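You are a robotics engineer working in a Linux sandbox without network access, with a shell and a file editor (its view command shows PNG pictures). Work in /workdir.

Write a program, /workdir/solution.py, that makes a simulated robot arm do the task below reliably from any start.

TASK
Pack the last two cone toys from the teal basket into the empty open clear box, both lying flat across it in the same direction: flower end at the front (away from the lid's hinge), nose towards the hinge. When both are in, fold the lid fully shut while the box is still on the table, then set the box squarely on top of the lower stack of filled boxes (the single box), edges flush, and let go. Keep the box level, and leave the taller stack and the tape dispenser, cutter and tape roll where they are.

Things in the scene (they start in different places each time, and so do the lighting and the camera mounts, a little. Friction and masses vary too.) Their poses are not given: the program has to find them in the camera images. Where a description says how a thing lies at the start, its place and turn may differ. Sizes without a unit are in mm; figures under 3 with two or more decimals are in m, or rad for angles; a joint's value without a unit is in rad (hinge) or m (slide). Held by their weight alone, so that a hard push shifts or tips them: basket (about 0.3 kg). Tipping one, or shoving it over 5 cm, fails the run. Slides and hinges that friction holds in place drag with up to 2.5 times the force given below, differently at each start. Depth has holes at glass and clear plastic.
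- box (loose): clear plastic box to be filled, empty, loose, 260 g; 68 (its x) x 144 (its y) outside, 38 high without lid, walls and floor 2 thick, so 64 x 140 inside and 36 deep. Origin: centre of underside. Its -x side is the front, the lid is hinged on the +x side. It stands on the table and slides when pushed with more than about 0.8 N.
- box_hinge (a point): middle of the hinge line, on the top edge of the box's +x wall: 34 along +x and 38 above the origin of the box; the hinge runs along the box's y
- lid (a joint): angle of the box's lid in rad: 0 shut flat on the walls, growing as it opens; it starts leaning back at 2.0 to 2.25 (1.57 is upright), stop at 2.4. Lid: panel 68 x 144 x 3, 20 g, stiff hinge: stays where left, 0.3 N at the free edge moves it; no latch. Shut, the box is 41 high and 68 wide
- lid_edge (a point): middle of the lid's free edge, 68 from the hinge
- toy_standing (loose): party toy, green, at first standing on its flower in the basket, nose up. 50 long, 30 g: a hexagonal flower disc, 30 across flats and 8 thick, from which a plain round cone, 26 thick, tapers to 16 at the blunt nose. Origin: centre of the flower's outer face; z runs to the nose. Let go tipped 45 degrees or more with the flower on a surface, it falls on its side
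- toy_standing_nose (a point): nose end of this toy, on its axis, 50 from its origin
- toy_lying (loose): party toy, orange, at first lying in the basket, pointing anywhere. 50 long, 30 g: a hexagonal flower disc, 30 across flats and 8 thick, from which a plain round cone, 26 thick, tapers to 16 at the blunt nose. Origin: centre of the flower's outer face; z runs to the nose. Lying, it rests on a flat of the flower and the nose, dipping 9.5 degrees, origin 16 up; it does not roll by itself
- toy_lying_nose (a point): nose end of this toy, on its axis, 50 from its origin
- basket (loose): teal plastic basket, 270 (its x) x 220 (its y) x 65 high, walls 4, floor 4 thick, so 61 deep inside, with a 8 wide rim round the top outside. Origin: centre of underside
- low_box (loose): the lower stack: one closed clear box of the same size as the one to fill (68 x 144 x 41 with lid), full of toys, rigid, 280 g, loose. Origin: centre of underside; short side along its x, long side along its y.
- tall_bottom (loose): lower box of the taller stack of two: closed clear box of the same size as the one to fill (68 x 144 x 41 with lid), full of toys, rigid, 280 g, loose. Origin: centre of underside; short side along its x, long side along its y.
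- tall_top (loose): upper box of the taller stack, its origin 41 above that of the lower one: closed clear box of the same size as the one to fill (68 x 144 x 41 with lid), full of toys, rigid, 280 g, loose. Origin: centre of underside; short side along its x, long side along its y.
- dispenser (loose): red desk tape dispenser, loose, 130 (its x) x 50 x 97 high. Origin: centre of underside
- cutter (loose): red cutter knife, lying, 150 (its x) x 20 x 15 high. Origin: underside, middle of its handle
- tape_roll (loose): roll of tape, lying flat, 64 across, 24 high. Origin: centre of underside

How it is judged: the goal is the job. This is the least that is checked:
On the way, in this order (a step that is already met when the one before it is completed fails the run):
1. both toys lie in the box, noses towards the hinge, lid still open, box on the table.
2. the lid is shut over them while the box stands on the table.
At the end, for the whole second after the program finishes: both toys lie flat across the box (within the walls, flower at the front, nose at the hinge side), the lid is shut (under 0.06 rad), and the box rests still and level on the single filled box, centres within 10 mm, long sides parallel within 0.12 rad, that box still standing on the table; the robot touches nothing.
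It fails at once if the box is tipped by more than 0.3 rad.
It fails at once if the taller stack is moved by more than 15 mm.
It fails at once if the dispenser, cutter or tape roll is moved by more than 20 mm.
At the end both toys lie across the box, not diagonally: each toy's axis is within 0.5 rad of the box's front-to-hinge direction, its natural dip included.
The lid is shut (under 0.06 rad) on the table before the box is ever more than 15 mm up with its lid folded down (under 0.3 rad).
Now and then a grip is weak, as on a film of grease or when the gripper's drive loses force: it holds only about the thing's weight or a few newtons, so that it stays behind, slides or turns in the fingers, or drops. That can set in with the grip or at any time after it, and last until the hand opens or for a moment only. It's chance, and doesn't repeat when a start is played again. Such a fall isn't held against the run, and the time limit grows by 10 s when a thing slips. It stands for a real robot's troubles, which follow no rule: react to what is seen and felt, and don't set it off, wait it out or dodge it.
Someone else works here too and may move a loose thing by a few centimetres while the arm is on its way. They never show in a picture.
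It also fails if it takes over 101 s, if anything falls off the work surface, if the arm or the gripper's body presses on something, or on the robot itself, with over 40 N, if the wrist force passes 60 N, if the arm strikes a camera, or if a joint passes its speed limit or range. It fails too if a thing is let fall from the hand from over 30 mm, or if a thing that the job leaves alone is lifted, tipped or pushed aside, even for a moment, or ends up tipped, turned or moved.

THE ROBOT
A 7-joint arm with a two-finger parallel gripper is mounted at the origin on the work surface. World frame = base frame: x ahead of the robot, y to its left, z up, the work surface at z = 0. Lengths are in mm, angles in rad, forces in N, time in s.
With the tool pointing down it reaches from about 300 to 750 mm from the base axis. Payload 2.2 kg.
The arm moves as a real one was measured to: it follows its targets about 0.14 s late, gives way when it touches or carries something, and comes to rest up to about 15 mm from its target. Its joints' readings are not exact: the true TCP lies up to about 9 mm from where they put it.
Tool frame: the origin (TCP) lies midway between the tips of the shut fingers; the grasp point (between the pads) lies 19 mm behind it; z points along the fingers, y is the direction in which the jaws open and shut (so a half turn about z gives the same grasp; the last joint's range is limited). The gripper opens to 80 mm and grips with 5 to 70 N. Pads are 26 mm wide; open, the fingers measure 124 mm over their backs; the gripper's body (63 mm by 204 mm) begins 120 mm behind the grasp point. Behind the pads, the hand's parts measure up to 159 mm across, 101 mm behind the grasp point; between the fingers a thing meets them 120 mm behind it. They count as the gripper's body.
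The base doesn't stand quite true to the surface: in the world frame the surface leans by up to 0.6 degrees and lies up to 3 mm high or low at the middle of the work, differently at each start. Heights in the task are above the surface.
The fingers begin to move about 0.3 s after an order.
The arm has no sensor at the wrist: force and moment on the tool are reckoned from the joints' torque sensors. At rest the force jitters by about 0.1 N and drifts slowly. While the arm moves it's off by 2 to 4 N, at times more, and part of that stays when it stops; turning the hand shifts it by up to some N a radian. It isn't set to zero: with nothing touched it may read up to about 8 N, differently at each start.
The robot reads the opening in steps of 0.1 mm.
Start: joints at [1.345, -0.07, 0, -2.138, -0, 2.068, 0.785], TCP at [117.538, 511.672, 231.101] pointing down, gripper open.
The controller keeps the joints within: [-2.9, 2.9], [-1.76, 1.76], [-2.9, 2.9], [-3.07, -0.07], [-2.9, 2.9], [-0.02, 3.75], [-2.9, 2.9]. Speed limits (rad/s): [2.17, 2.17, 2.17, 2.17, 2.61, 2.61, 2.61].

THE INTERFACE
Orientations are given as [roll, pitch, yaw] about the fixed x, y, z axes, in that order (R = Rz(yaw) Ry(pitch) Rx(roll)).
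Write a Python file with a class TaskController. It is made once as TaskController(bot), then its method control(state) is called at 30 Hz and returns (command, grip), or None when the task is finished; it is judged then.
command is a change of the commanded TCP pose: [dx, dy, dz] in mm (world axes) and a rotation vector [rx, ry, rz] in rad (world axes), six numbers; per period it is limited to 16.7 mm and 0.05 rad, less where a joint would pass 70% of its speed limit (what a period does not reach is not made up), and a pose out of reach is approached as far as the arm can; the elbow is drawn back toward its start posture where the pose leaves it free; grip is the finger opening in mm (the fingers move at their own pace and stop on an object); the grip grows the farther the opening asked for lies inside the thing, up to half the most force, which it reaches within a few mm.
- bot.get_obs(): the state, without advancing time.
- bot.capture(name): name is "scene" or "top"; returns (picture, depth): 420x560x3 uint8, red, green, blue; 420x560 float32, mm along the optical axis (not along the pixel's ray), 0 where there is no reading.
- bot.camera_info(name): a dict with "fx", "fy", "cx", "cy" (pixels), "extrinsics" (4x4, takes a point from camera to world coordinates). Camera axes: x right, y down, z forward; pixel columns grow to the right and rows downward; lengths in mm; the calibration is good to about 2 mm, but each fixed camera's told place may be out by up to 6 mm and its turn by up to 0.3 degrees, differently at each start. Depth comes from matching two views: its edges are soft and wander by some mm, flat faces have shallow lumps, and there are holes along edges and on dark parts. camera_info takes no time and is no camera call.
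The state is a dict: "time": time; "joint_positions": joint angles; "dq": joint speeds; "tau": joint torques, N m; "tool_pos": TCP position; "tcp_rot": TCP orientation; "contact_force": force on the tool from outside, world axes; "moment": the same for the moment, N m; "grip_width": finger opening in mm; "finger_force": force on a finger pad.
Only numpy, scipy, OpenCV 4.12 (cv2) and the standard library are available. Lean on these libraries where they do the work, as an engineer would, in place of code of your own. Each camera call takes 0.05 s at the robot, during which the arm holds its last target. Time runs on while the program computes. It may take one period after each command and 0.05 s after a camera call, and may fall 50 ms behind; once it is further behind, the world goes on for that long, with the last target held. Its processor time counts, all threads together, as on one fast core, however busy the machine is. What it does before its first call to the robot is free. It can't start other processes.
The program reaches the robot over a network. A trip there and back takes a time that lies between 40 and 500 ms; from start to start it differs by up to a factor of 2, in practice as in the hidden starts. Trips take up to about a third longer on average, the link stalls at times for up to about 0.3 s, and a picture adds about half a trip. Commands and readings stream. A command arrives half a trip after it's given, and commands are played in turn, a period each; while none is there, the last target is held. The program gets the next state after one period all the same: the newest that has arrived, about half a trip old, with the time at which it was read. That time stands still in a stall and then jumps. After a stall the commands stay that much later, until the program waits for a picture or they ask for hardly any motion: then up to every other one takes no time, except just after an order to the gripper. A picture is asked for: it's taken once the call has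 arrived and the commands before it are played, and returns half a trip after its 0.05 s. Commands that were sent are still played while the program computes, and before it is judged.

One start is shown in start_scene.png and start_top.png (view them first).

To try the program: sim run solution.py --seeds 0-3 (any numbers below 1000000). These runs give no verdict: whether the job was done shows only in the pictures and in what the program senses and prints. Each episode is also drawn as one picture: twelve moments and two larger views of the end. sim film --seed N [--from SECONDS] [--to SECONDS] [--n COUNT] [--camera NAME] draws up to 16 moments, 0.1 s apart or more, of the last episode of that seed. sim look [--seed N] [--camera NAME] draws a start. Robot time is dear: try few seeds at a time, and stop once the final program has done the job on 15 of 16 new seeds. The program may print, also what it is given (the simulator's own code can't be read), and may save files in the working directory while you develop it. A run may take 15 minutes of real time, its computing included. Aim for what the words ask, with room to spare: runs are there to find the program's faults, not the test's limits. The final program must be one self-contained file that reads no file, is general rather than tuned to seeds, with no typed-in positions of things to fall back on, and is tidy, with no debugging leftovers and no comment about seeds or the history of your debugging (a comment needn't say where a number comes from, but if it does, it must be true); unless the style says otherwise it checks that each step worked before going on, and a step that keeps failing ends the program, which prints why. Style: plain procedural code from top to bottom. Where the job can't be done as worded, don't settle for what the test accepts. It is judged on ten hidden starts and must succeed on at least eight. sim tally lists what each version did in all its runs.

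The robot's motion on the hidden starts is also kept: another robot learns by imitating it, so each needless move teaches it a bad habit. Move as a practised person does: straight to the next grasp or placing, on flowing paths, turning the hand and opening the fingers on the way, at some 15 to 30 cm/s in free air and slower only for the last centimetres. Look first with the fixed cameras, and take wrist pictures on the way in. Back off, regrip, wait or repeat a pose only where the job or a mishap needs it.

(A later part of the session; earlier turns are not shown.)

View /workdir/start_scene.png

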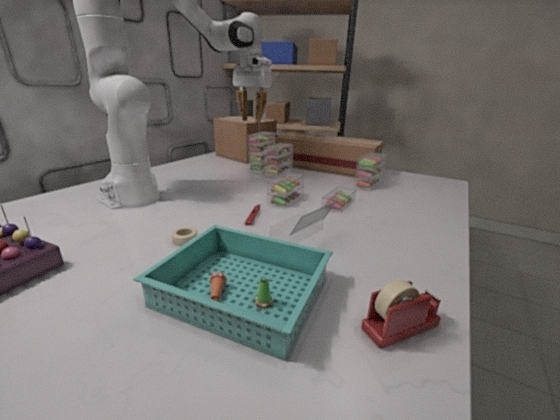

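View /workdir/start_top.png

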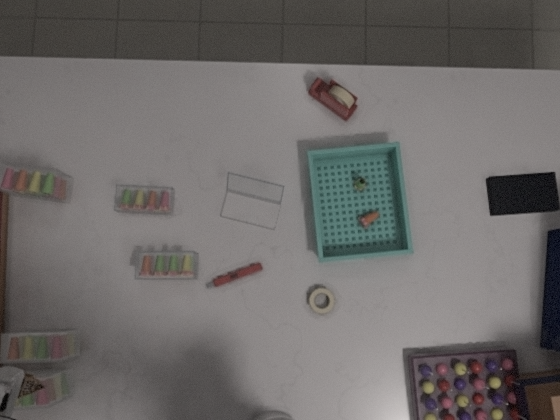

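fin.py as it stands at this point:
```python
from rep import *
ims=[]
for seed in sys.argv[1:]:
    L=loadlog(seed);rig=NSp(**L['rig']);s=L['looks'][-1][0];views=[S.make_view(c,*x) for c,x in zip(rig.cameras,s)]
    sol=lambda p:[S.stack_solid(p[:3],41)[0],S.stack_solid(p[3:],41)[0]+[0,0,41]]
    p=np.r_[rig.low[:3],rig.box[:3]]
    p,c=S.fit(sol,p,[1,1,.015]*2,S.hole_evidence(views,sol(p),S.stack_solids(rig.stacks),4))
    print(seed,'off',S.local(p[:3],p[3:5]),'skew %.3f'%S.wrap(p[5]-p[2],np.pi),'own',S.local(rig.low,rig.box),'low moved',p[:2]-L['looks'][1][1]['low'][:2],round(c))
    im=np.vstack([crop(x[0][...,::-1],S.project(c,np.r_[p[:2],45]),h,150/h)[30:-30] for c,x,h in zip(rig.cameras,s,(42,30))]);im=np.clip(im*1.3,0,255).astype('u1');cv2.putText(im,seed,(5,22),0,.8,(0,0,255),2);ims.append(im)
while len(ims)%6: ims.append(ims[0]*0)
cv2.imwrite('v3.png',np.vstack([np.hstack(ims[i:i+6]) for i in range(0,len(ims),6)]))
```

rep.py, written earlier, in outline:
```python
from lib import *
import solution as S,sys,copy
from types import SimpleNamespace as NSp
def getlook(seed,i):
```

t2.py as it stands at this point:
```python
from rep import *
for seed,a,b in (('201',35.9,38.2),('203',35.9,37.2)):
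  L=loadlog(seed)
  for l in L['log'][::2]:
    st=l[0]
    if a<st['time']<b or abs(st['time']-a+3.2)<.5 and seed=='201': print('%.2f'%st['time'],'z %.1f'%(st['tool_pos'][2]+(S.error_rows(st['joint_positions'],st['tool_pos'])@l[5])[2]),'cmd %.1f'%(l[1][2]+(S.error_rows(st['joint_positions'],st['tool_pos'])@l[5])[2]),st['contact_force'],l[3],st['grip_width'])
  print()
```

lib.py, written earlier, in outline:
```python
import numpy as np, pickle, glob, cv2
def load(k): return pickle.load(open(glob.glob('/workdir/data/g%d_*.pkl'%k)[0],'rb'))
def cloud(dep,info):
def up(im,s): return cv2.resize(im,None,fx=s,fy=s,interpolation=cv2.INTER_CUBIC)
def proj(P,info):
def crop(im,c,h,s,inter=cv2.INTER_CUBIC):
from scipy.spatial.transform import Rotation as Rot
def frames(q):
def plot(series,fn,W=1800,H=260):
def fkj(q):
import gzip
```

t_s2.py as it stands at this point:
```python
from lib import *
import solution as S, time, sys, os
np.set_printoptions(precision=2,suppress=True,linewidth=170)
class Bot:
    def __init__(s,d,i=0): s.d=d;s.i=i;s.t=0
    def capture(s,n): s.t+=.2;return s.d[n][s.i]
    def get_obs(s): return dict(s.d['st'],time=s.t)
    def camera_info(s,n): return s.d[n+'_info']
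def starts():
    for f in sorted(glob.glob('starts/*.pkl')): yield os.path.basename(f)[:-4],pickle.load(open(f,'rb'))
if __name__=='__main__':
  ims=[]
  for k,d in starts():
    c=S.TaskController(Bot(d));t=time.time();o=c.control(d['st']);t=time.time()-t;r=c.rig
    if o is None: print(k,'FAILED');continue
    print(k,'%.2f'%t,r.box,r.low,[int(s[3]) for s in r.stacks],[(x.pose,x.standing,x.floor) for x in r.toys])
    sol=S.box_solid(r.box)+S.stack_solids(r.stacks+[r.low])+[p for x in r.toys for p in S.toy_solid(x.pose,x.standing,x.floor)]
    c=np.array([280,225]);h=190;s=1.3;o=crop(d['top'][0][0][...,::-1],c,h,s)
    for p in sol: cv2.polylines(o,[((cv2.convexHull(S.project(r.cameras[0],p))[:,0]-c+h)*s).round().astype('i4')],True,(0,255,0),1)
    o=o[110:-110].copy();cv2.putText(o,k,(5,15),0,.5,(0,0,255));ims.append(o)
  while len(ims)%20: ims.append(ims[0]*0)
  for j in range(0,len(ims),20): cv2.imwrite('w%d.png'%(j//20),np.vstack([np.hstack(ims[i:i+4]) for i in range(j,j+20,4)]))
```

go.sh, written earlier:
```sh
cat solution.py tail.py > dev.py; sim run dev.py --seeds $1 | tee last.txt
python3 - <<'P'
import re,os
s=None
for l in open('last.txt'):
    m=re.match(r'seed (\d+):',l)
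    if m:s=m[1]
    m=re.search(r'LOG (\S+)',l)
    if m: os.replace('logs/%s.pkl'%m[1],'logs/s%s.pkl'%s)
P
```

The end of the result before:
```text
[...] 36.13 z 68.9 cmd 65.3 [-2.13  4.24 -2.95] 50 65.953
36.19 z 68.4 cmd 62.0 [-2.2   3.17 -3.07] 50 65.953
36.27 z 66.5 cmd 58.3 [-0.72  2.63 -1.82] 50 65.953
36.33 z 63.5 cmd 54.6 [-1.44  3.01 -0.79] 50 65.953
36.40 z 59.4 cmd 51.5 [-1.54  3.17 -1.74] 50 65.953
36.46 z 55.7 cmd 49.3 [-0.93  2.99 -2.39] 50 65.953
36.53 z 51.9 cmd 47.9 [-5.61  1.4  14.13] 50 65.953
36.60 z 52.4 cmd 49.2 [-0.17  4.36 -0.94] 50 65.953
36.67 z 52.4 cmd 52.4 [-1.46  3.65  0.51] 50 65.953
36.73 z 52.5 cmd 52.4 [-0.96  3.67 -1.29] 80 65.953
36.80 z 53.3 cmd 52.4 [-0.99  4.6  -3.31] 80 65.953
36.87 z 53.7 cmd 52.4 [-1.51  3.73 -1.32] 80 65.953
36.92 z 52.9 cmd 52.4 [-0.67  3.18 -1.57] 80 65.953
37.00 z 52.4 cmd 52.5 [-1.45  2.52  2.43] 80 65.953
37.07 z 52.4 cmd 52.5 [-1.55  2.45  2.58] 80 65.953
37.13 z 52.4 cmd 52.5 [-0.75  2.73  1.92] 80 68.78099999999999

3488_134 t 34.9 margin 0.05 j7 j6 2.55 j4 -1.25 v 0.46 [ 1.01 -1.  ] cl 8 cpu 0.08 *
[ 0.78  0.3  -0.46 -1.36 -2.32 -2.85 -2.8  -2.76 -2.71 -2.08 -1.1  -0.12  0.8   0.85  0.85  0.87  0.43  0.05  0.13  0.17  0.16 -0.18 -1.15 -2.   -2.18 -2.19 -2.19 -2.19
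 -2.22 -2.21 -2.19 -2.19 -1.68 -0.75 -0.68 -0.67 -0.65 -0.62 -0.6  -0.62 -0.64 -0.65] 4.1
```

```bash
cd /workdir && md5sum solution.py; awk 'length>121{print FILENAME": "FNR": "length}' solution.py; bash go.sh 204-209 | grep -v " obs \|LOG\|printed\|drawn" && python3 fin.py 204 205 206 207 208 209
```

View /workdir/v3.png

```text
c9c79bf1ca55f9d3338240edb876db6e  solution.py
seed 204: ran (43.26 s, 1.46 s of it while the program computed)
  peaks (forces smoothed over 0.04 s; joint_speed as a share of its limit): {'wrist_N': 10.55, 'joint_speed': 0.5}
      6.8 s  orange toy gripped, fingers 19.3 mm apart
     12.9 s  orange toy laid in the box
     19.5 s  green toy gripped, fingers 18.2 mm apart
     25.5 s  green toy laid in the box
     32.0 s  box on the table, lid at -0.003 rad
     37.3 s  met something 4.0 mm early
     39.2 s  box on the stack, 1.1 mm off centre and -0.012 rad askew, lid at -0.004 rad
     39.2 s  done
seed 205: ran (41.85 s, 1.54 s of it while the program computed)
  peaks (forces smoothed over 0.04 s; joint_speed as a share of its limit): {'wrist_N': 9.24, 'joint_speed': 0.52}; upsets: ['box was moved 21 mm at 8.6 s']
      7.2 s  orange toy gripped, fingers 19.5 mm apart
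     12.1 s  orange toy laid in the box
     17.8 s  green toy gripped, fingers 18.2 mm apart
     23.8 s  green toy laid in the box
     30.4 s  box on the table, lid at -0.003 rad
     37.7 s  box on the stack, 0.9 mm off centre and 0.015 rad askew, lid at -0.004 rad
     37.7 s  done
seed 206: ran (46.43 s, 1.38 s of it while the program computed)
  peaks (forces smoothed over 0.04 s; joint_speed as a share of its limit): {'wrist_N': 9.22, 'joint_speed': 0.5}; upsets: ['box was moved 22 mm at 9.5 s']
      7.3 s  orange toy gripped, fingers 18.9 mm apart
     12.6 s  met something 26.8 mm early
     15.7 s  orange toy laid in the box
     20.9 s  green toy gripped, fingers 18.6 mm apart
     27.2 s  green toy laid in the box
     34.2 s  box on the table, lid at -0.015 rad
     42.2 s  box on the stack, 0.5 mm off centre and -0.007 rad askew, lid at -0.002 rad
     42.2 s  done
seed 207: ran (45.13 s, 1.43 s of it while the program computed)
  peaks (forces smoothed over 0.04 s; joint_speed as a share of its limit): {'wrist_N': 8.16, 'joint_speed': 0.55}; upsets: ['box was moved 16 mm at 8.5 s']
      7.3 s  orange toy gripped, fingers 19.6 mm apart
     12.4 s  orange toy laid in the box
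     18.1 s  green toy gripped, fingers 16.1 mm apart
     24.7 s  green toy laid in the box
     32.3 s  box on the table, lid at -0.001 rad
     38.1 s  met something 3.4 mm early
     40.1 s  box on the stack, 2.4 mm off centre and -0.008 rad askew, lid at 0.002 rad
     40.1 s  done
seed 208: ran (46.57 s, 1.5 s of it while the program computed)
  peaks (forces smoothed over 0.04 s; joint_speed as a share of its limit): {'wrist_N': 9.23, 'joint_speed': 0.55}
      7.1 s  orange toy gripped, fingers 19.0 mm apart
     13.5 s  orange toy laid in the box
     18.7 s  green toy gripped, fingers 18.1 mm apart
     25.3 s  green toy laid in the box
     32.4 s  box on the table, lid at -0.003 rad
     39.8 s  met something 7.2 mm early
     41.8 s  box on the stack, 2.3 mm off centre and 0.003 rad askew, lid at -0.023 rad
     41.8 s  done
seed 209: ran (45.47 s, 1.35 s of it while the program computed)
  peaks (forces smoothed over 0.04 s; joint_speed as a share of its limit): {'wrist_N': 10.2, 'joint_speed': 0.51}
      7.4 s  orange toy gripped, fingers 18.4 mm apart
     13.5 s  orange toy laid in the box
     18.7 s  green toy gripped, fingers 17.5 mm apart
     24.6 s  green toy laid in the box
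     31.4 s  box on the table, lid at 0.000 rad
     38.8 s  met something 5.9 mm early
     40.6 s  box on the stack, 0.4 mm off centre and -0.004 rad askew, lid at 0.007 rad
     40.6 s  done
6 run
204 off [-0.68 -0.79] skew -0.009 own [-0.95  0.46] low moved [0.54 0.5 ] 44
205 off [0.31 0.28] skew -0.002 own [0.17 0.89] low moved [0.36 0.01] 42
206 off [-1.14  0.18] skew -0.012 own [-0.47  0.16] low moved [0.71 0.1 ] 32
207 off [ 0.81 -1.07] skew -0.004 own [ 0.39 -2.38] low moved [ 0.07 -0.07] 37
208 off [-0.55 -0.23] skew 0.002 own [-0.21 -2.32] low moved [0.33 0.28] 36
209 off [-0.24 -0.03] skew -0.001 own [-0.26  0.24] low moved [0.35 0.22] 39
```

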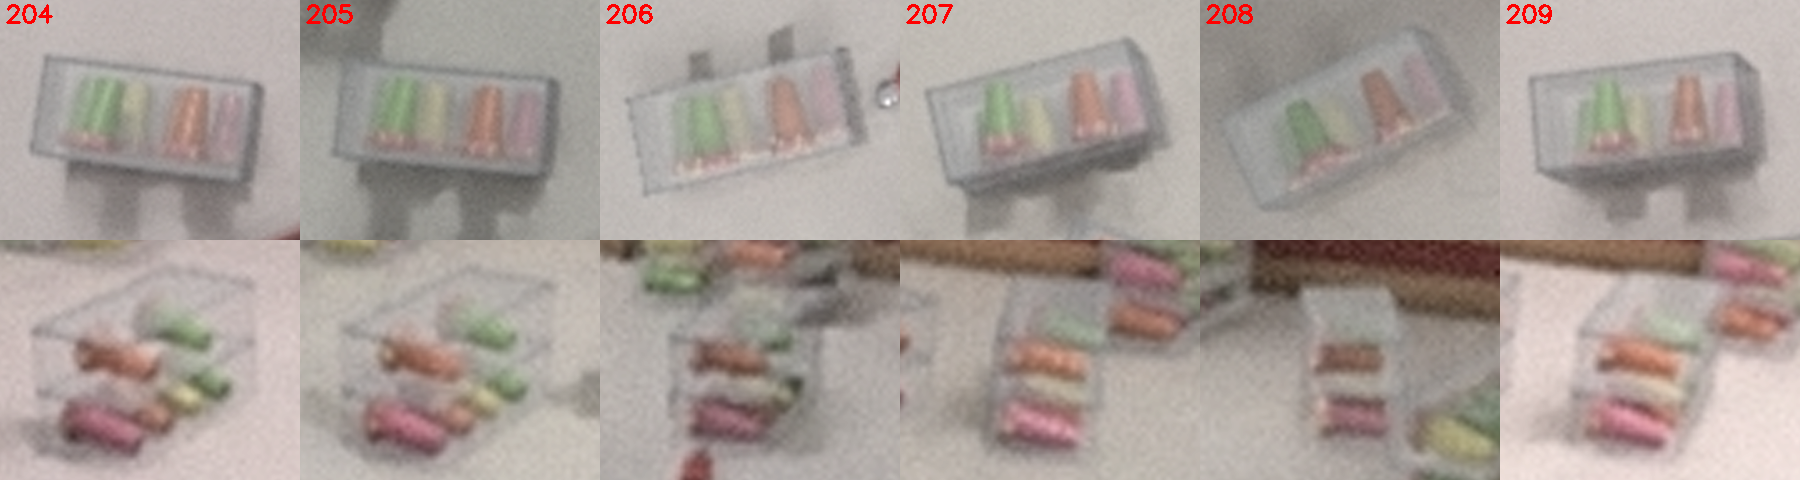

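```bash
cd /workdir && cat > t2.py <<'P'
from rep import *
L=loadlog('206')
for s,r in L['looks'][1:6]: print('%.1f'%s[1][2]['time'],r['box'],r['pose'],S.error_rows(s[1][2]['joint_positions'],r['pose'][:3])@r['error'])
o=[]
for i in (2,3):
    rig,views,s=getlook('206',i);b=rig.box.copy();p,ok=S.track_box(rig,views,rig.box,0);print(b,p,ok)
    ev=S.hole_evidence(views,S.box_solid(p),S.filled_boxes(rig),4);print([(round(S.cost_of(S.box_solid(p),[e])),len(e[1])) for e in ev]);r=[]
    for v,x,e in zip(views,s,ev):
        c=S.project(v.camera,np.r_[rig.box[:2],30]);m=np.dstack([v.holes*255]*3);m[S.indices(e[1])+(0,)]=128
        for im in (x[0][...,::-1],m):
            im=crop(np.ascontiguousarray(im),c,60,4,0)
            for q in S.box_solid(p): cv2.polylines(im,[((cv2.convexHull(S.project(v.camera,q))[:,0]-c+60)*4).round().astype('i4')],True,(0,255,0),1)
            r.append(im)
    o.append(np.hstack(r))
cv2.imwrite('v.png',np.vstack(o))
for l in L['log'][::2]:
    st=l[0]
    if 11.2<st['time']<12.8: print('%.2f'%st['time'],st['tool_pos'],l[1][:3],st['contact_force'])
P
python3 t2.py
```

View /workdir/v.png

```text
5.1 [624.85  34.14   0.2    2.15] [ 586.5  -237.51   78.59    2.96    0.  ] [ 0.43 -0.13 -0.58]
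11.5 [625.17  33.94   0.2    2.14] [632.35   2.54  77.9    0.2    0.  ] [2.41 4.76 0.08]
13.8 [617.12  53.44   0.21   2.14] [625.99  20.92  67.69   0.21   0.  ] [1.02 5.97 0.33]
18.8 [615.83  52.98   0.19   2.14] [ 486.7  -258.62   77.02    1.53   -1.  ] [2.77 5.41 1.03]
25.3 [614.15  53.8    0.17   2.14] [611.76  77.48  79.15   3.32   0.4 ] [-1.1   4.71 -0.68]
[625.17  33.94   0.2    2.14] [617.12  53.44   0.21   2.14] True
[(0, 22), (14, 936)]
[617.12  53.44   0.21   2.14] [615.83  52.98   0.19   2.14] True
[(0, 83), (14, 953)]
11.54 [633.78   1.54  77.69] [632.34   2.55  77.9 ] [2.25 1.23 1.01]
11.68 [633.77   1.52  77.67] [632.26   2.79  77.79] [2.18 1.3  0.85]
11.75 [633.77   1.53  77.66] [631.92   3.74  77.38] [2.28 1.25 0.82]
11.82 [633.75   1.67  77.63] [631.17   5.88  76.44] [2.24 1.1  1.06]
11.88 [633.68   2.41  77.52] [629.99   9.25  74.75] [2.04 0.88 1.66]
11.95 [633.13   4.16  77.01] [628.59  13.23  72.05] [2.67 0.61 0.65]
12.02 [631.86   7.3   75.76] [627.34  16.83  68.11] [2.8  1.39 1.89]
12.08 [630.33  11.8   73.54] [626.49  19.29  62.9 ] [ 3.15 -0.82  0.73]
12.15 [628.57  16.6   70.32] [626.1  20.5  56.6] [ 3.01  2.28 -0.03]
12.22 [626.88  20.59  66.07] [626.    20.88  49.6 ] [1.34 2.36 1.09]
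12.28 [625.71  22.77  60.55] [626.03  20.92  42.47] [2.88 2.32 1.26]
12.35 [625.16  22.84  53.84] [626.06  20.92  35.78] [2.5  1.49 1.08]
12.42 [625.11  21.83  46.4 ] [626.09  20.92  29.85] [3.1  2.88 2.63]
12.48 [625.35  20.66  38.98] [626.12  20.92  24.83] [3.68 0.74 6.04]
12.55 [627.13  20.52  34.67] [626.13  20.92  26.64] [2.02 3.18 7.54]
12.62 [628.09  20.64  32.49] [626.13  20.92  34.67] [2.66 1.78 0.03]
12.68 [627.25  20.64  28.69] [626.13  20.92  34.81] [3.1  0.95 0.83]
12.75 [626.46  20.46  27.13] [626.13  20.92  35.74] [ 3.56  2.   -1.76]
```

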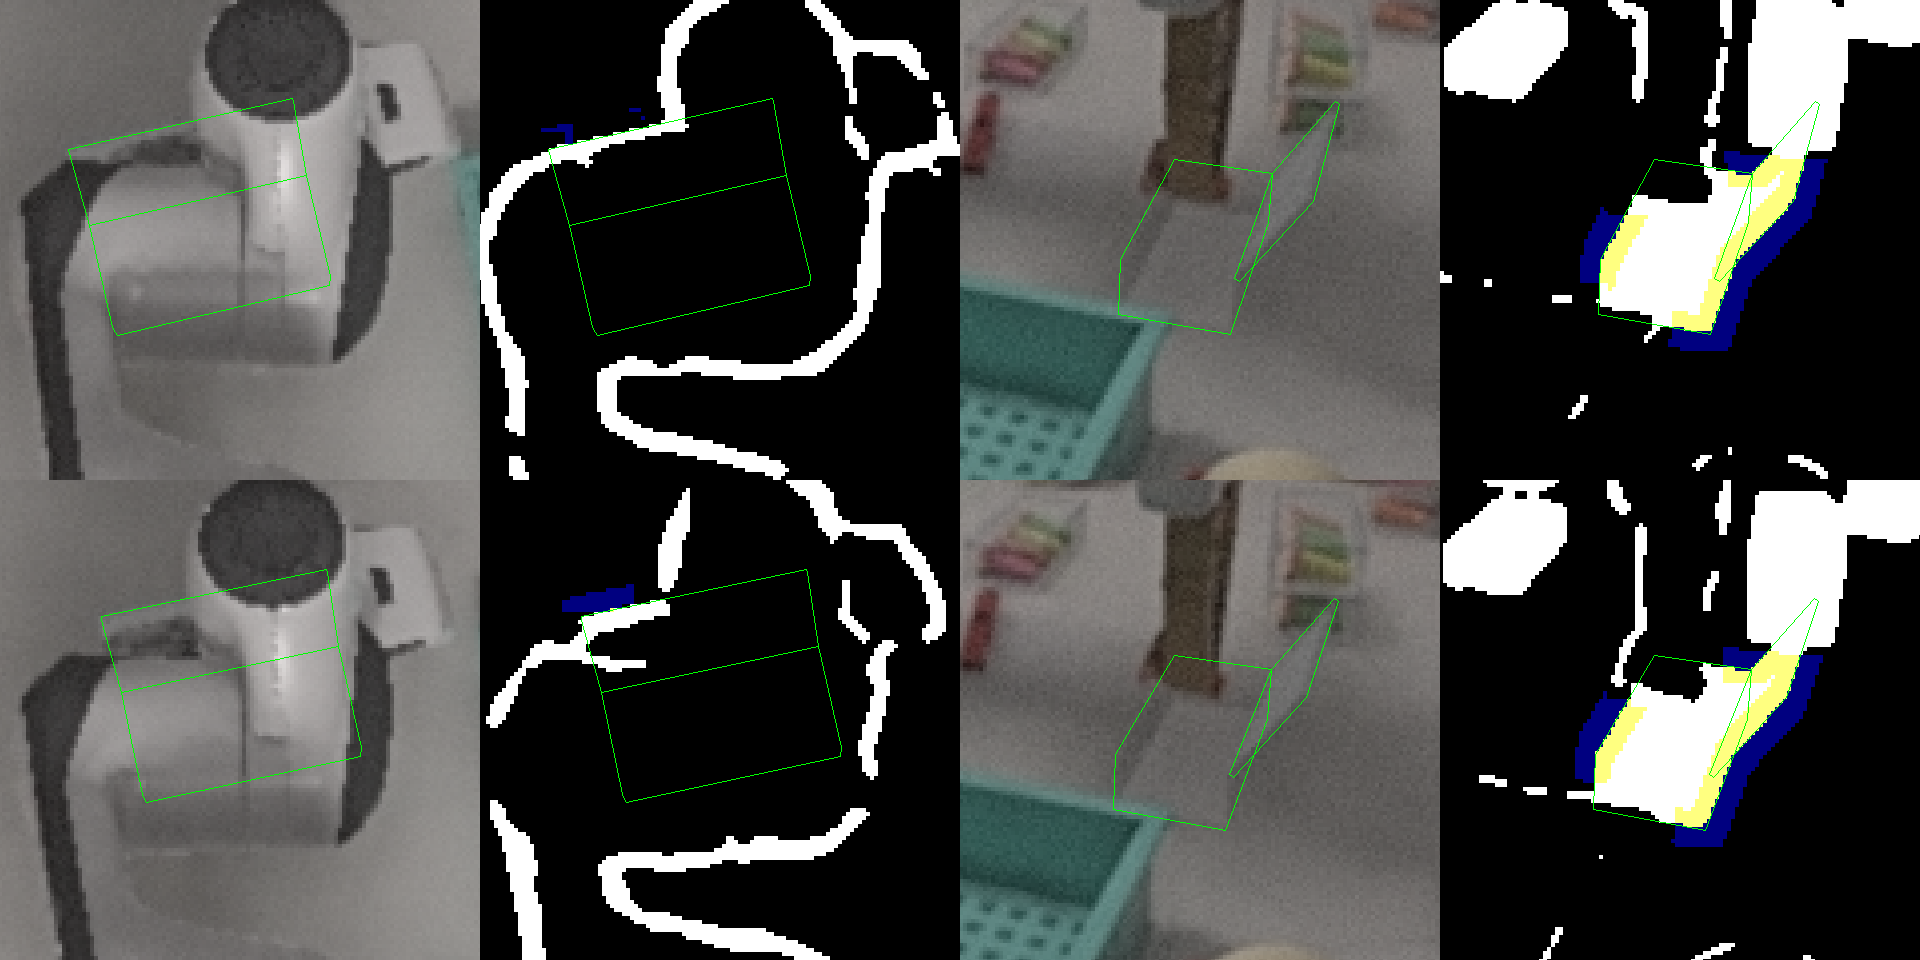

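```bash
cd /workdir && cat > t2.py <<'P'
from rep import *
R=[]
for seed in [100,101,102,103,104,105]+list(range(200,210)):
    L=loadlog(seed);r=[r for s,r in L['looks'][1:] if r['box'][3]<.1][0];i=[k for k,(s,x) in enumerate(L['looks']) if x is r][0]
    rig,views,s=getlook(seed,i-1);S.look_at_box(rig,views);row=[]
    for t in rig.toys:
        S.look_at_toy(rig,views,t);row+=[S.local(rig.box,t.pose)[0],S.wrap(t.pose[2]-rig.box[2])]
    l=[l for l in L['log'] if l[3]==5 and l[0]['grip_width']<25];g=L['looks'][2][1]
    print(seed,np.array(row),'w %.1f'%l[30][0]['grip_width'],'half',round(abs(g['pose'][3]-g['box'][2])/np.pi));R.append(row)
print(np.mean(R,0),np.std(R,0))
P
python3 t2.py
```

```text
100 [ 0.7  -0.01  0.48  0.02] w 19.5 half 1
101 [ 0.97 -0.01  2.08 -0.01] w 19.6 half 0
102 [ 2.71 -0.01 -0.63  0.03] w 19.2 half 1
103 [-0.89  0.01 -0.65  0.08] w 18.7 half 0
104 [ 0.32 -0.   -4.84  0.07] w 19.5 half 0
105 [-1.39 -0.02  2.12  0.04] w 18.7 half 0
200 [-2.65 -0.07 -2.01  0.03] w 18.8 half 1
201 [-1.49 -0.02 -0.73 -0.06] w 19.7 half 0
202 [-1.35 -0.02  0.16 -0.04] w 18.8 half 0
203 [-0.3  -0.11 -0.31 -0.  ] w 18.9 half 1
204 [ 0.41 -0.01 -2.63 -0.  ] w 19.3 half 1
205 [-0.09  0.   -1.34 -0.01] w 19.5 half 0
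206 [-2.2   0.02 -2.31  0.02] w 18.9 half 0
207 [-1.66 -0.05  1.72 -0.03] w 14.8 half 0
208 [-2.51  0.02 -1.02  0.03] w 19.0 half 0
209 [-0.72 -0.03 -2.8   0.06] w 18.4 half 0
[-0.63 -0.02 -0.79  0.01] [1.39 0.03 1.83 0.04]
```

```bash
cd /workdir && sim run solution.py --seeds 210-215 | tee last.txt; python3 - <<'P'
from lib import *
import re
ims=[cv2.imread(p)[675:] for p in re.findall(r'picture: (\S+)',open('last.txt').read())]
cv2.imwrite('v.png',np.vstack([np.hstack([up(im[100:330,100:420],1.6),up(im[140:370,800:1100],1.6)]) for im in ims]).reshape(2,-1,992,3).transpose(1,0,2,3).reshape(-1,1984,3))
for seed in range(200,210):
    L=loadlog(seed);w=np.array([(l[0]['time'],l[0]['grip_width'],l[0]['finger_force']) for l in L['log'] if l[3] in(5,50) and l[0]['finger_force']>0.2])
    print(seed,[(np.round(s[[5,-1],1],1).tolist(),round(s[5:,2].min())) for s in np.split(w,np.flatnonzero(np.diff(w[:,0])>2)+1) if len(s)>8])
P
```

View /workdir/v.png

```text
seed 210: ran (43.34 s, 0.71 s of it while the program computed)
  peaks (forces smoothed over 0.04 s; joint_speed as a share of its limit): {'wrist_N': 9.44, 'joint_speed': 0.5}; upsets: ['box was moved 23 mm at 3.7 s']
  printed:
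      7.8 s  orange toy gripped, fingers 19.1 mm apart
     14.4 s  orange toy laid in the box
     20.0 s  green toy gripped, fingers 17.6 mm apart
     26.2 s  green toy laid in the box
     33.2 s  box on the table, lid at 0.003 rad
     42.0 s  box on the stack, 3.5 mm off centre and -0.011 rad askew, lid at 0.006 rad
     42.0 s  done
seed 211: ran (41.13 s, 0.69 s of it while the program computed)
  peaks (forces smoothed over 0.04 s; joint_speed as a share of its limit): {'wrist_N': 7.48, 'joint_speed': 0.5}; upsets: ['box was moved 22 mm at 8.9 s']
  printed:
      7.0 s  orange toy gripped, fingers 18.7 mm apart
     12.7 s  orange toy laid in the box
     18.8 s  green toy gripped, fingers 18.2 mm apart
     25.0 s  green toy laid in the box
     31.7 s  box on the table, lid at 0.004 rad
     39.8 s  box on the stack, 0.7 mm off centre and 0.011 rad askew, lid at 0.011 rad
     39.8 s  done
seed 212: ran (41.55 s, 0.63 s of it while the program computed)
  peaks (forces smoothed over 0.04 s; joint_speed as a share of its limit): {'wrist_N': 8.93, 'joint_speed': 0.51}
  printed:
      6.8 s  orange toy gripped, fingers 19.2 mm apart
     12.7 s  orange toy laid in the box
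     17.7 s  green toy gripped, fingers 18.1 mm apart
     24.6 s  green toy laid in the box
     31.3 s  box on the table, lid at 0.002 rad
     38.2 s  met something 3.5 mm early
     40.2 s  box on the stack, 1.7 mm off centre and 0.013 rad askew, lid at 0.001 rad
     40.2 s  done
seed 213: ran (42.83 s, 0.67 s of it while the program computed)
  peaks (forces smoothed over 0.04 s; joint_speed as a share of its limit): {'wrist_N': 6.51, 'joint_speed': 0.5}
  printed:
      7.6 s  orange toy gripped, fingers 18.7 mm apart
     13.2 s  orange toy laid in the box
     18.8 s  green toy gripped, fingers 18.9 mm apart
     24.9 s  green toy laid in the box
     31.9 s  box on the table, lid at -0.010 rad
     41.5 s  box on the stack, 0.8 mm off centre and -0.007 rad askew, lid at -0.010 rad
     41.5 s  done
seed 214: ran (40.23 s, 0.69 s of it while the program computed)
  peaks (forces smoothed over 0.04 s; joint_speed as a share of its limit): {'wrist_N': 7.84, 'joint_speed': 0.5}; upsets: ['box was moved 24 mm at 2.3 s']
  printed:
      7.0 s  orange toy gripped, fingers 18.4 mm apart
     11.8 s  orange toy laid in the box
     17.1 s  green toy gripped, fingers 17.5 mm apart
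     23.6 s  green toy laid in the box
     30.3 s  box on the table, lid at -0.003 rad
     38.9 s  box on the stack, 1.1 mm off centre and 0.004 rad askew, lid at -0.000 rad
     38.9 s  done
seed 215: ran (40.74 s, 0.73 s of it while the program computed)
  peaks (forces smoothed over 0.04 s; joint_speed as a share of its limit): {'wrist_N': 8.69, 'joint_speed': 0.5}; upsets: ['box was moved 25 mm at 8.8 s']
  printed:
      7.3 s  orange toy gripped, fingers 19.4 mm apart
     12.5 s  orange toy laid in the box
     19.0 s  green toy gripped, fingers 18.2 mm apart
     25.4 s  green toy laid in the box
     32.1 s  box on the table, lid at 0.001 rad
     39.4 s  box on the stack, 1.6 mm off centre and -0.002 rad askew, lid at 0.008 rad
     39.4 s  done
seed 210 drawn, picture: /workdir/pics/film_109_210.png
seed 211 drawn, picture: /workdir/pics/film_109_211.png
seed 212 drawn, picture: /workdir/pics/film_109_212.png
seed 213 drawn, picture: /workdir/pics/film_109_213.png
seed 214 drawn, picture: /workdir/pics/film_109_214.png
seed 215 drawn, picture: /workdir/pics/film_109_215.png
6 run
200 [([18.8, 18.8], 35), ([18.3, 18.3], 35), ([66.3, 66.3], 35)]
201 [([19.7, 19.7], 35), ([19.6, 19.6], 35), ([66.2, 65.8], 24)]
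202 [([18.8, 18.8], 35), ([18.3, 18.3], 35), ([66.2, 66.2], 35)]
203 [([18.9, 18.9], 34), ([18.7, 18.7], 35), ([66.2, 66.0], 22)]
204 [([19.3, 19.3], 35), ([18.2, 18.1], 35), ([66.2, 66.2], 35)]
205 [([19.5, 19.5], 35), ([18.2, 18.2], 35), ([66.2, 66.2], 35)]
206 [([18.9, 18.8], 35), ([18.6, 18.6], 35), ([66.3, 66.3], 35)]
207 [([19.6, 14.8], 30), ([16.1, 16.1], 35), ([66.2, 66.2], 35)]
208 [([19.0, 19.0], 35), ([18.1, 18.1], 35), ([66.2, 65.9], 24)]
209 [([18.4, 18.4], 35), ([17.5, 17.5], 35), ([66.1, 66.1], 35)]
```

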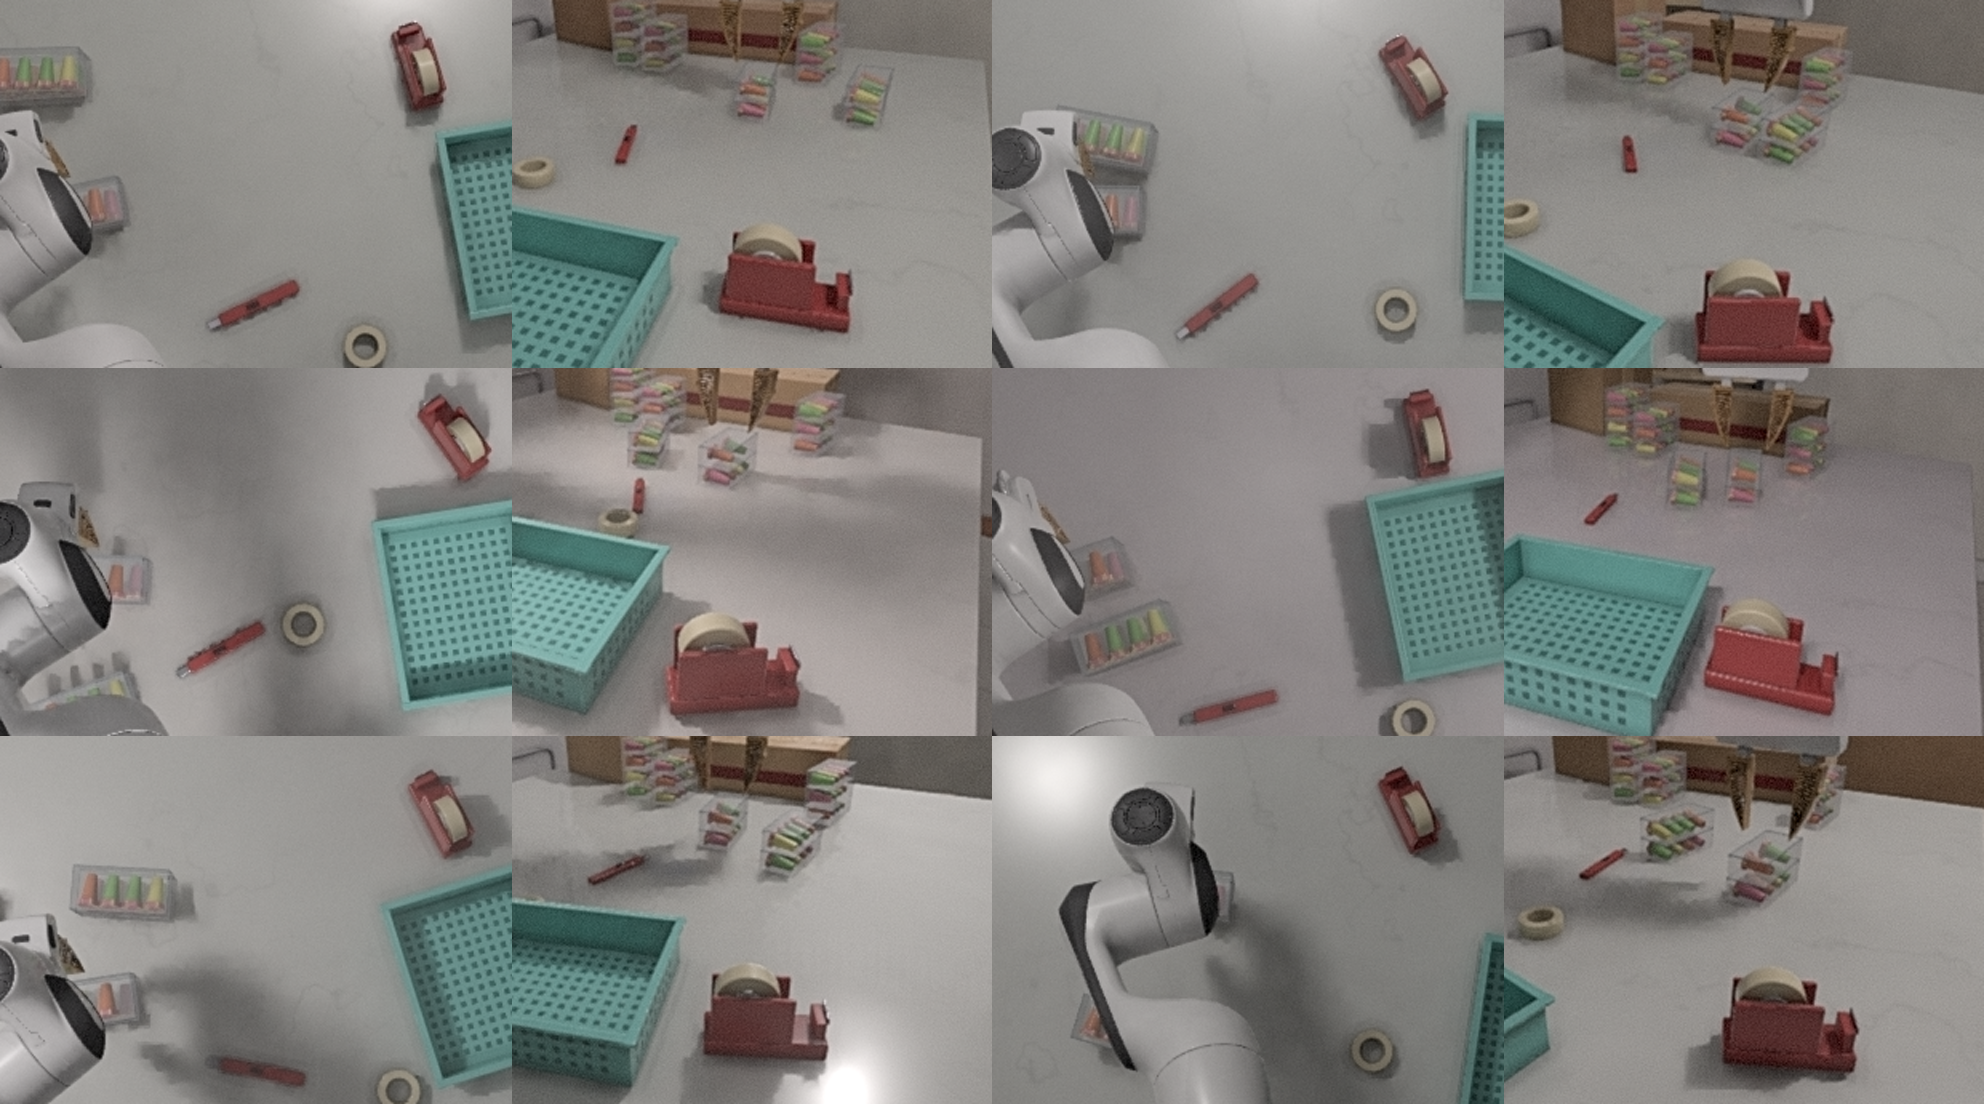

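```bash
cd /workdir && cat > t2.py <<'P'
from t_s2 import *
from rep import getlook
ims=[]
for seed in range(200,210):
    L=loadlog(seed);a,b=L['looks'][0][0][0][0],L['looks'][-1][0][0][0];cam=L['rig']['cameras'][0]
    ims.append(np.clip(cv2.absdiff(cv2.blur(a,(3,3)),cv2.blur(b,(3,3)))[70:350,80:480,::-1]*4.,0,255).astype('u1'))
    v=S.make_view(cam,*L['looks'][-1][0][0]);t0=L['rig']['stacks'][0];f=lambda p:S.stack_solid(p,82)
    p,ok=S.track_clear([v],f,t0[:3],[1,1,.015],S.stack_solid(L['rig']['low'],82));print(seed,'tall moved',p-t0[:3],ok)
cv2.imwrite('v.png',np.vstack([np.hstack(ims[:5]),np.hstack(ims[5:])]))
c=[]
for k,d in starts():
    t=S.TaskController(Bot(d));t.control(d['st']);r=t.rig
    pts=np.vstack([S.placed(s,S.cuboid(np.linspace(-34,34,15),np.linspace(-72,72,31),(s[3],))) for s in r.stacks])
    c.append((round(S.clearance(np.r_[r.low[:2],47,r.low[2]+np.pi/2,0],pts,80),1),round(min(S.clearance(p,pts,39) for p in S.lid_sweep(r)),1),k))
print(sorted(c)[:6]);print(sorted(c,key=lambda x:x[1])[:4])
for seed in (201,208):
    L=loadlog(seed);print([('%.1f'%l[0]['time'],round(l[0]['tool_pos'][2]),round(l[0]['grip_width'],1),round(l[0]['finger_force'])) for l in L['log'] if l[3]==50][15::8])
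P
python3 t2.py
```

View /workdir/v.png

```text
200 tall moved [-0.27 -1.18 -0.  ] True
201 tall moved [0.73 1.01 0.  ] True
202 tall moved [-0.13 -0.21  0.  ] True
203 tall moved [ 0.01 -0.21 -0.  ] True
204 tall moved [-0.25 -0.36  0.  ] True
205 tall moved [0.37 0.59 0.  ] True
206 tall moved [0.38 0.85 0.  ] True
207 tall moved [-0.15 -0.39  0.  ] True
208 tall moved [-0.01 -0.22  0.  ] True
209 tall moved [ 0.35  0.88 -0.  ] True
[(np.float64(5.5), np.float64(102.8), '3721_85'), (np.float64(7.7), np.float64(130.8), 'old2'), (np.float64(8.9), np.float64(102.8), '3811_-98'), (np.float64(11.4), np.float64(162.5), '3647_140'), (np.float64(12.3), np.float64(132.5), '3910_242'), (np.float64(12.6), np.float64(131.3), '3711_-44')]
[(np.float64(47.2), np.float64(25.9), 'v102'), (np.float64(93.4), np.float64(79.6), '3664_123'), (np.float64(104.0), np.float64(88.6), '3709_160'), (np.float64(55.6), np.float64(89.0), '3929_100')]
[('32.0', 9, 73.8, 0), ('32.3', 9, 66.2, 35), ('32.6', 12, 66.2, 35), ('32.8', 39, 66.2, 35), ('33.1', 71, 66.2, 35), ('33.4', 83, 66.2, 35), ('33.6', 80, 66.2, 35), ('33.9', 81, 66.2, 35), ('34.2', 82, 65.8, 35), ('34.4', 81, 65.8, 35), ('34.7', 81, 65.8, 35), ('35.0', 81, 65.8, 35), ('35.2', 81, 65.8, 35), ('35.5', 80, 65.8, 35), ('35.8', 78, 65.8, 35), ('36.5', 71, 65.8, 35), ('36.8', 71, 65.8, 35), ('37.0', 62, 65.8, 35)]
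[('34.0', 14, 73.8, 0), ('34.3', 14, 66.2, 35), ('34.6', 14, 66.2, 35), ('34.9', 31, 66.2, 35), ('35.1', 65, 66.2, 35), ('35.4', 97, 66.2, 35), ('35.6', 126, 66.2, 35), ('35.9', 136, 66.2, 35), ('36.2', 132, 66.2, 35), ('36.5', 132, 66.2, 35), ('36.7', 132, 66.2, 35), ('37.0', 132, 66.2, 35), ('37.2', 131, 65.9, 35), ('37.5', 131, 65.9, 35), ('37.8', 126, 65.9, 35), ('38.0', 108, 65.9, 35), ('38.3', 88, 65.9, 35), ('38.6', 74, 65.9, 35), ('39.4', 73, 65.9, 35), ('39.6', 67, 65.9, 35), ('39.9', 60, 65.9, 35)]
```

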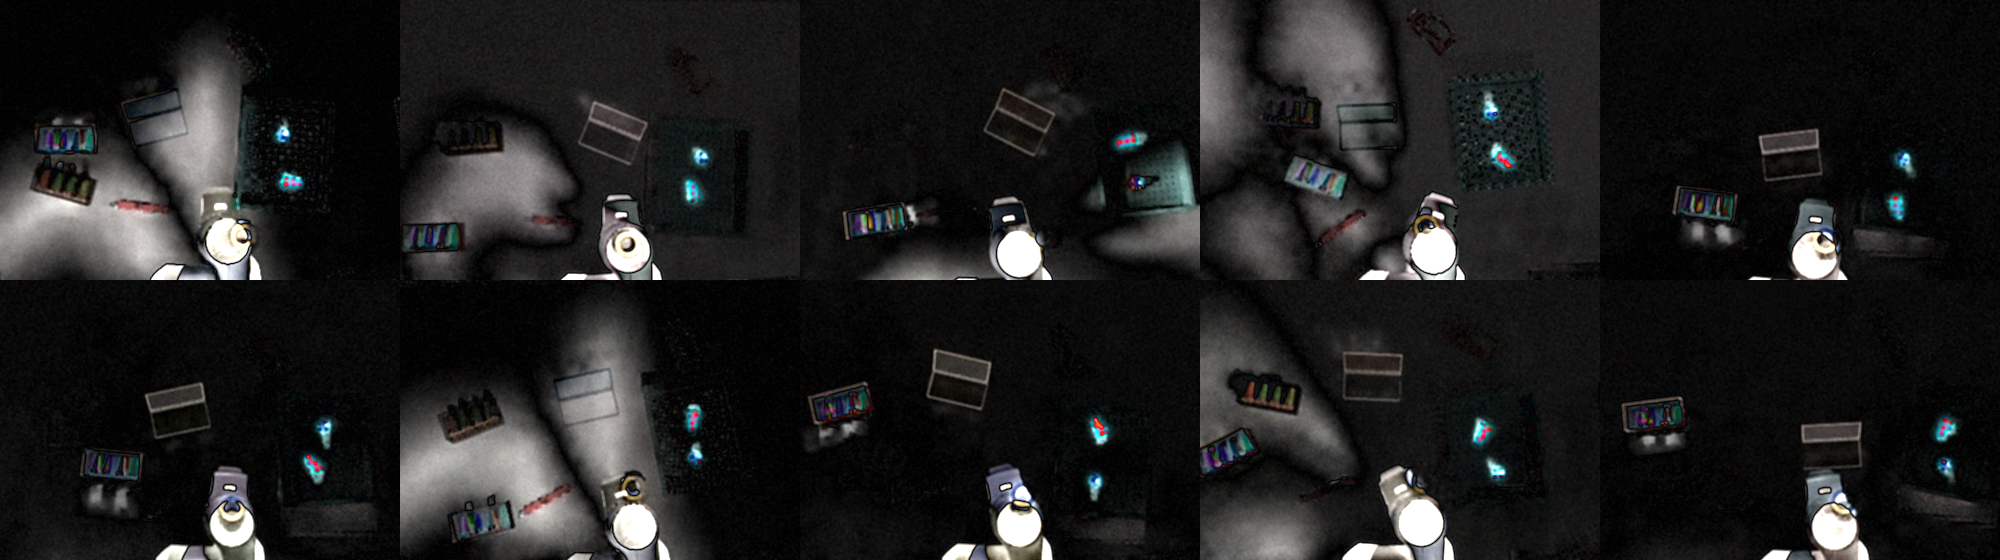

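```bash
cd /workdir && md5sum solution.py; grep -n -i "seed\|DBG\|open(\|print(\|todo" solution.py; python3 - <<'P'
import ast,re
s=open('solution.py').read();t=ast.parse(s)
names=[n.name for n in t.body if isinstance(n,ast.FunctionDef)]+[x.id for n in t.body if isinstance(n,ast.Assign) for g in n.targets for x in ast.walk(g) if isinstance(x,ast.Name)]
print('unused',[n for n in names if len(re.findall(r'\b%s\b'%n,s))<2])
P
sim tally | tail -25
```

```text
c9c79bf1ca55f9d3338240edb876db6e  solution.py
66:    print(f"{rig.state['time']:5.1f} s  {text}")
unused []
versions 1-1: 12 runs
version 2, ex1.py: 1 runs, on seeds 0; peak wrist force 24 N, highest fall 0 mm, largest shift of a thing to be left alone 0 mm
version 3, dev.py: 1 runs, on seeds 0; peak wrist force 8 N, highest fall 6 mm, largest shift of a thing to be left alone 2 mm
version 4, dev.py: 4 runs, on seeds 0-3; peak wrist force 14 N, highest fall 1 mm, largest shift of a thing to be left alone 0 mm
version 5, dev.py: 8 runs, on seeds 3-10; peak wrist force 12 N, highest fall 3 mm, largest shift of a thing to be left alone 3 mm
version 6, dev_inject.py: 8 runs, on seeds 0-7; peak wrist force 0 N, highest fall 0 mm, largest shift of a thing to be left alone 0 mm
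version 7, dev_inject.py: 8 runs, on seeds 0-7; peak wrist force 12 N, highest fall 70 mm, largest shift of a thing to be left alone 16 mm
version 8, dev_inject.py: 1 runs, on seeds 1; peak wrist force 11 N, highest fall 43 mm, largest shift of a thing to be left alone 9 mm
version 9, dev_inject.py: 2 runs, on seeds 0-1; peak wrist force 9 N, highest fall 79 mm, largest shift of a thing to be left alone 4 mm
version 10, dev.py: 6 runs, on seeds 100-105; peak wrist force 9 N, highest fall 1 mm, largest shift of a thing to be left alone 0 mm
version 11, grab2.py: 40 runs, on seeds 20-59; peak wrist force 0 N, highest fall 0 mm, largest shift of a thing to be left alone 0 mm
version 12, dev.py: 12 runs, on seeds 100-101,200-209; peak wrist force 12 N, highest fall 4 mm, largest shift of a thing to be left alone 0 mm
version 13, solution.py as it stands: 6 runs, on seeds 210-215; peak wrist force 9 N, highest fall 0 mm, largest shift of a thing to be left alone 0 mm
```

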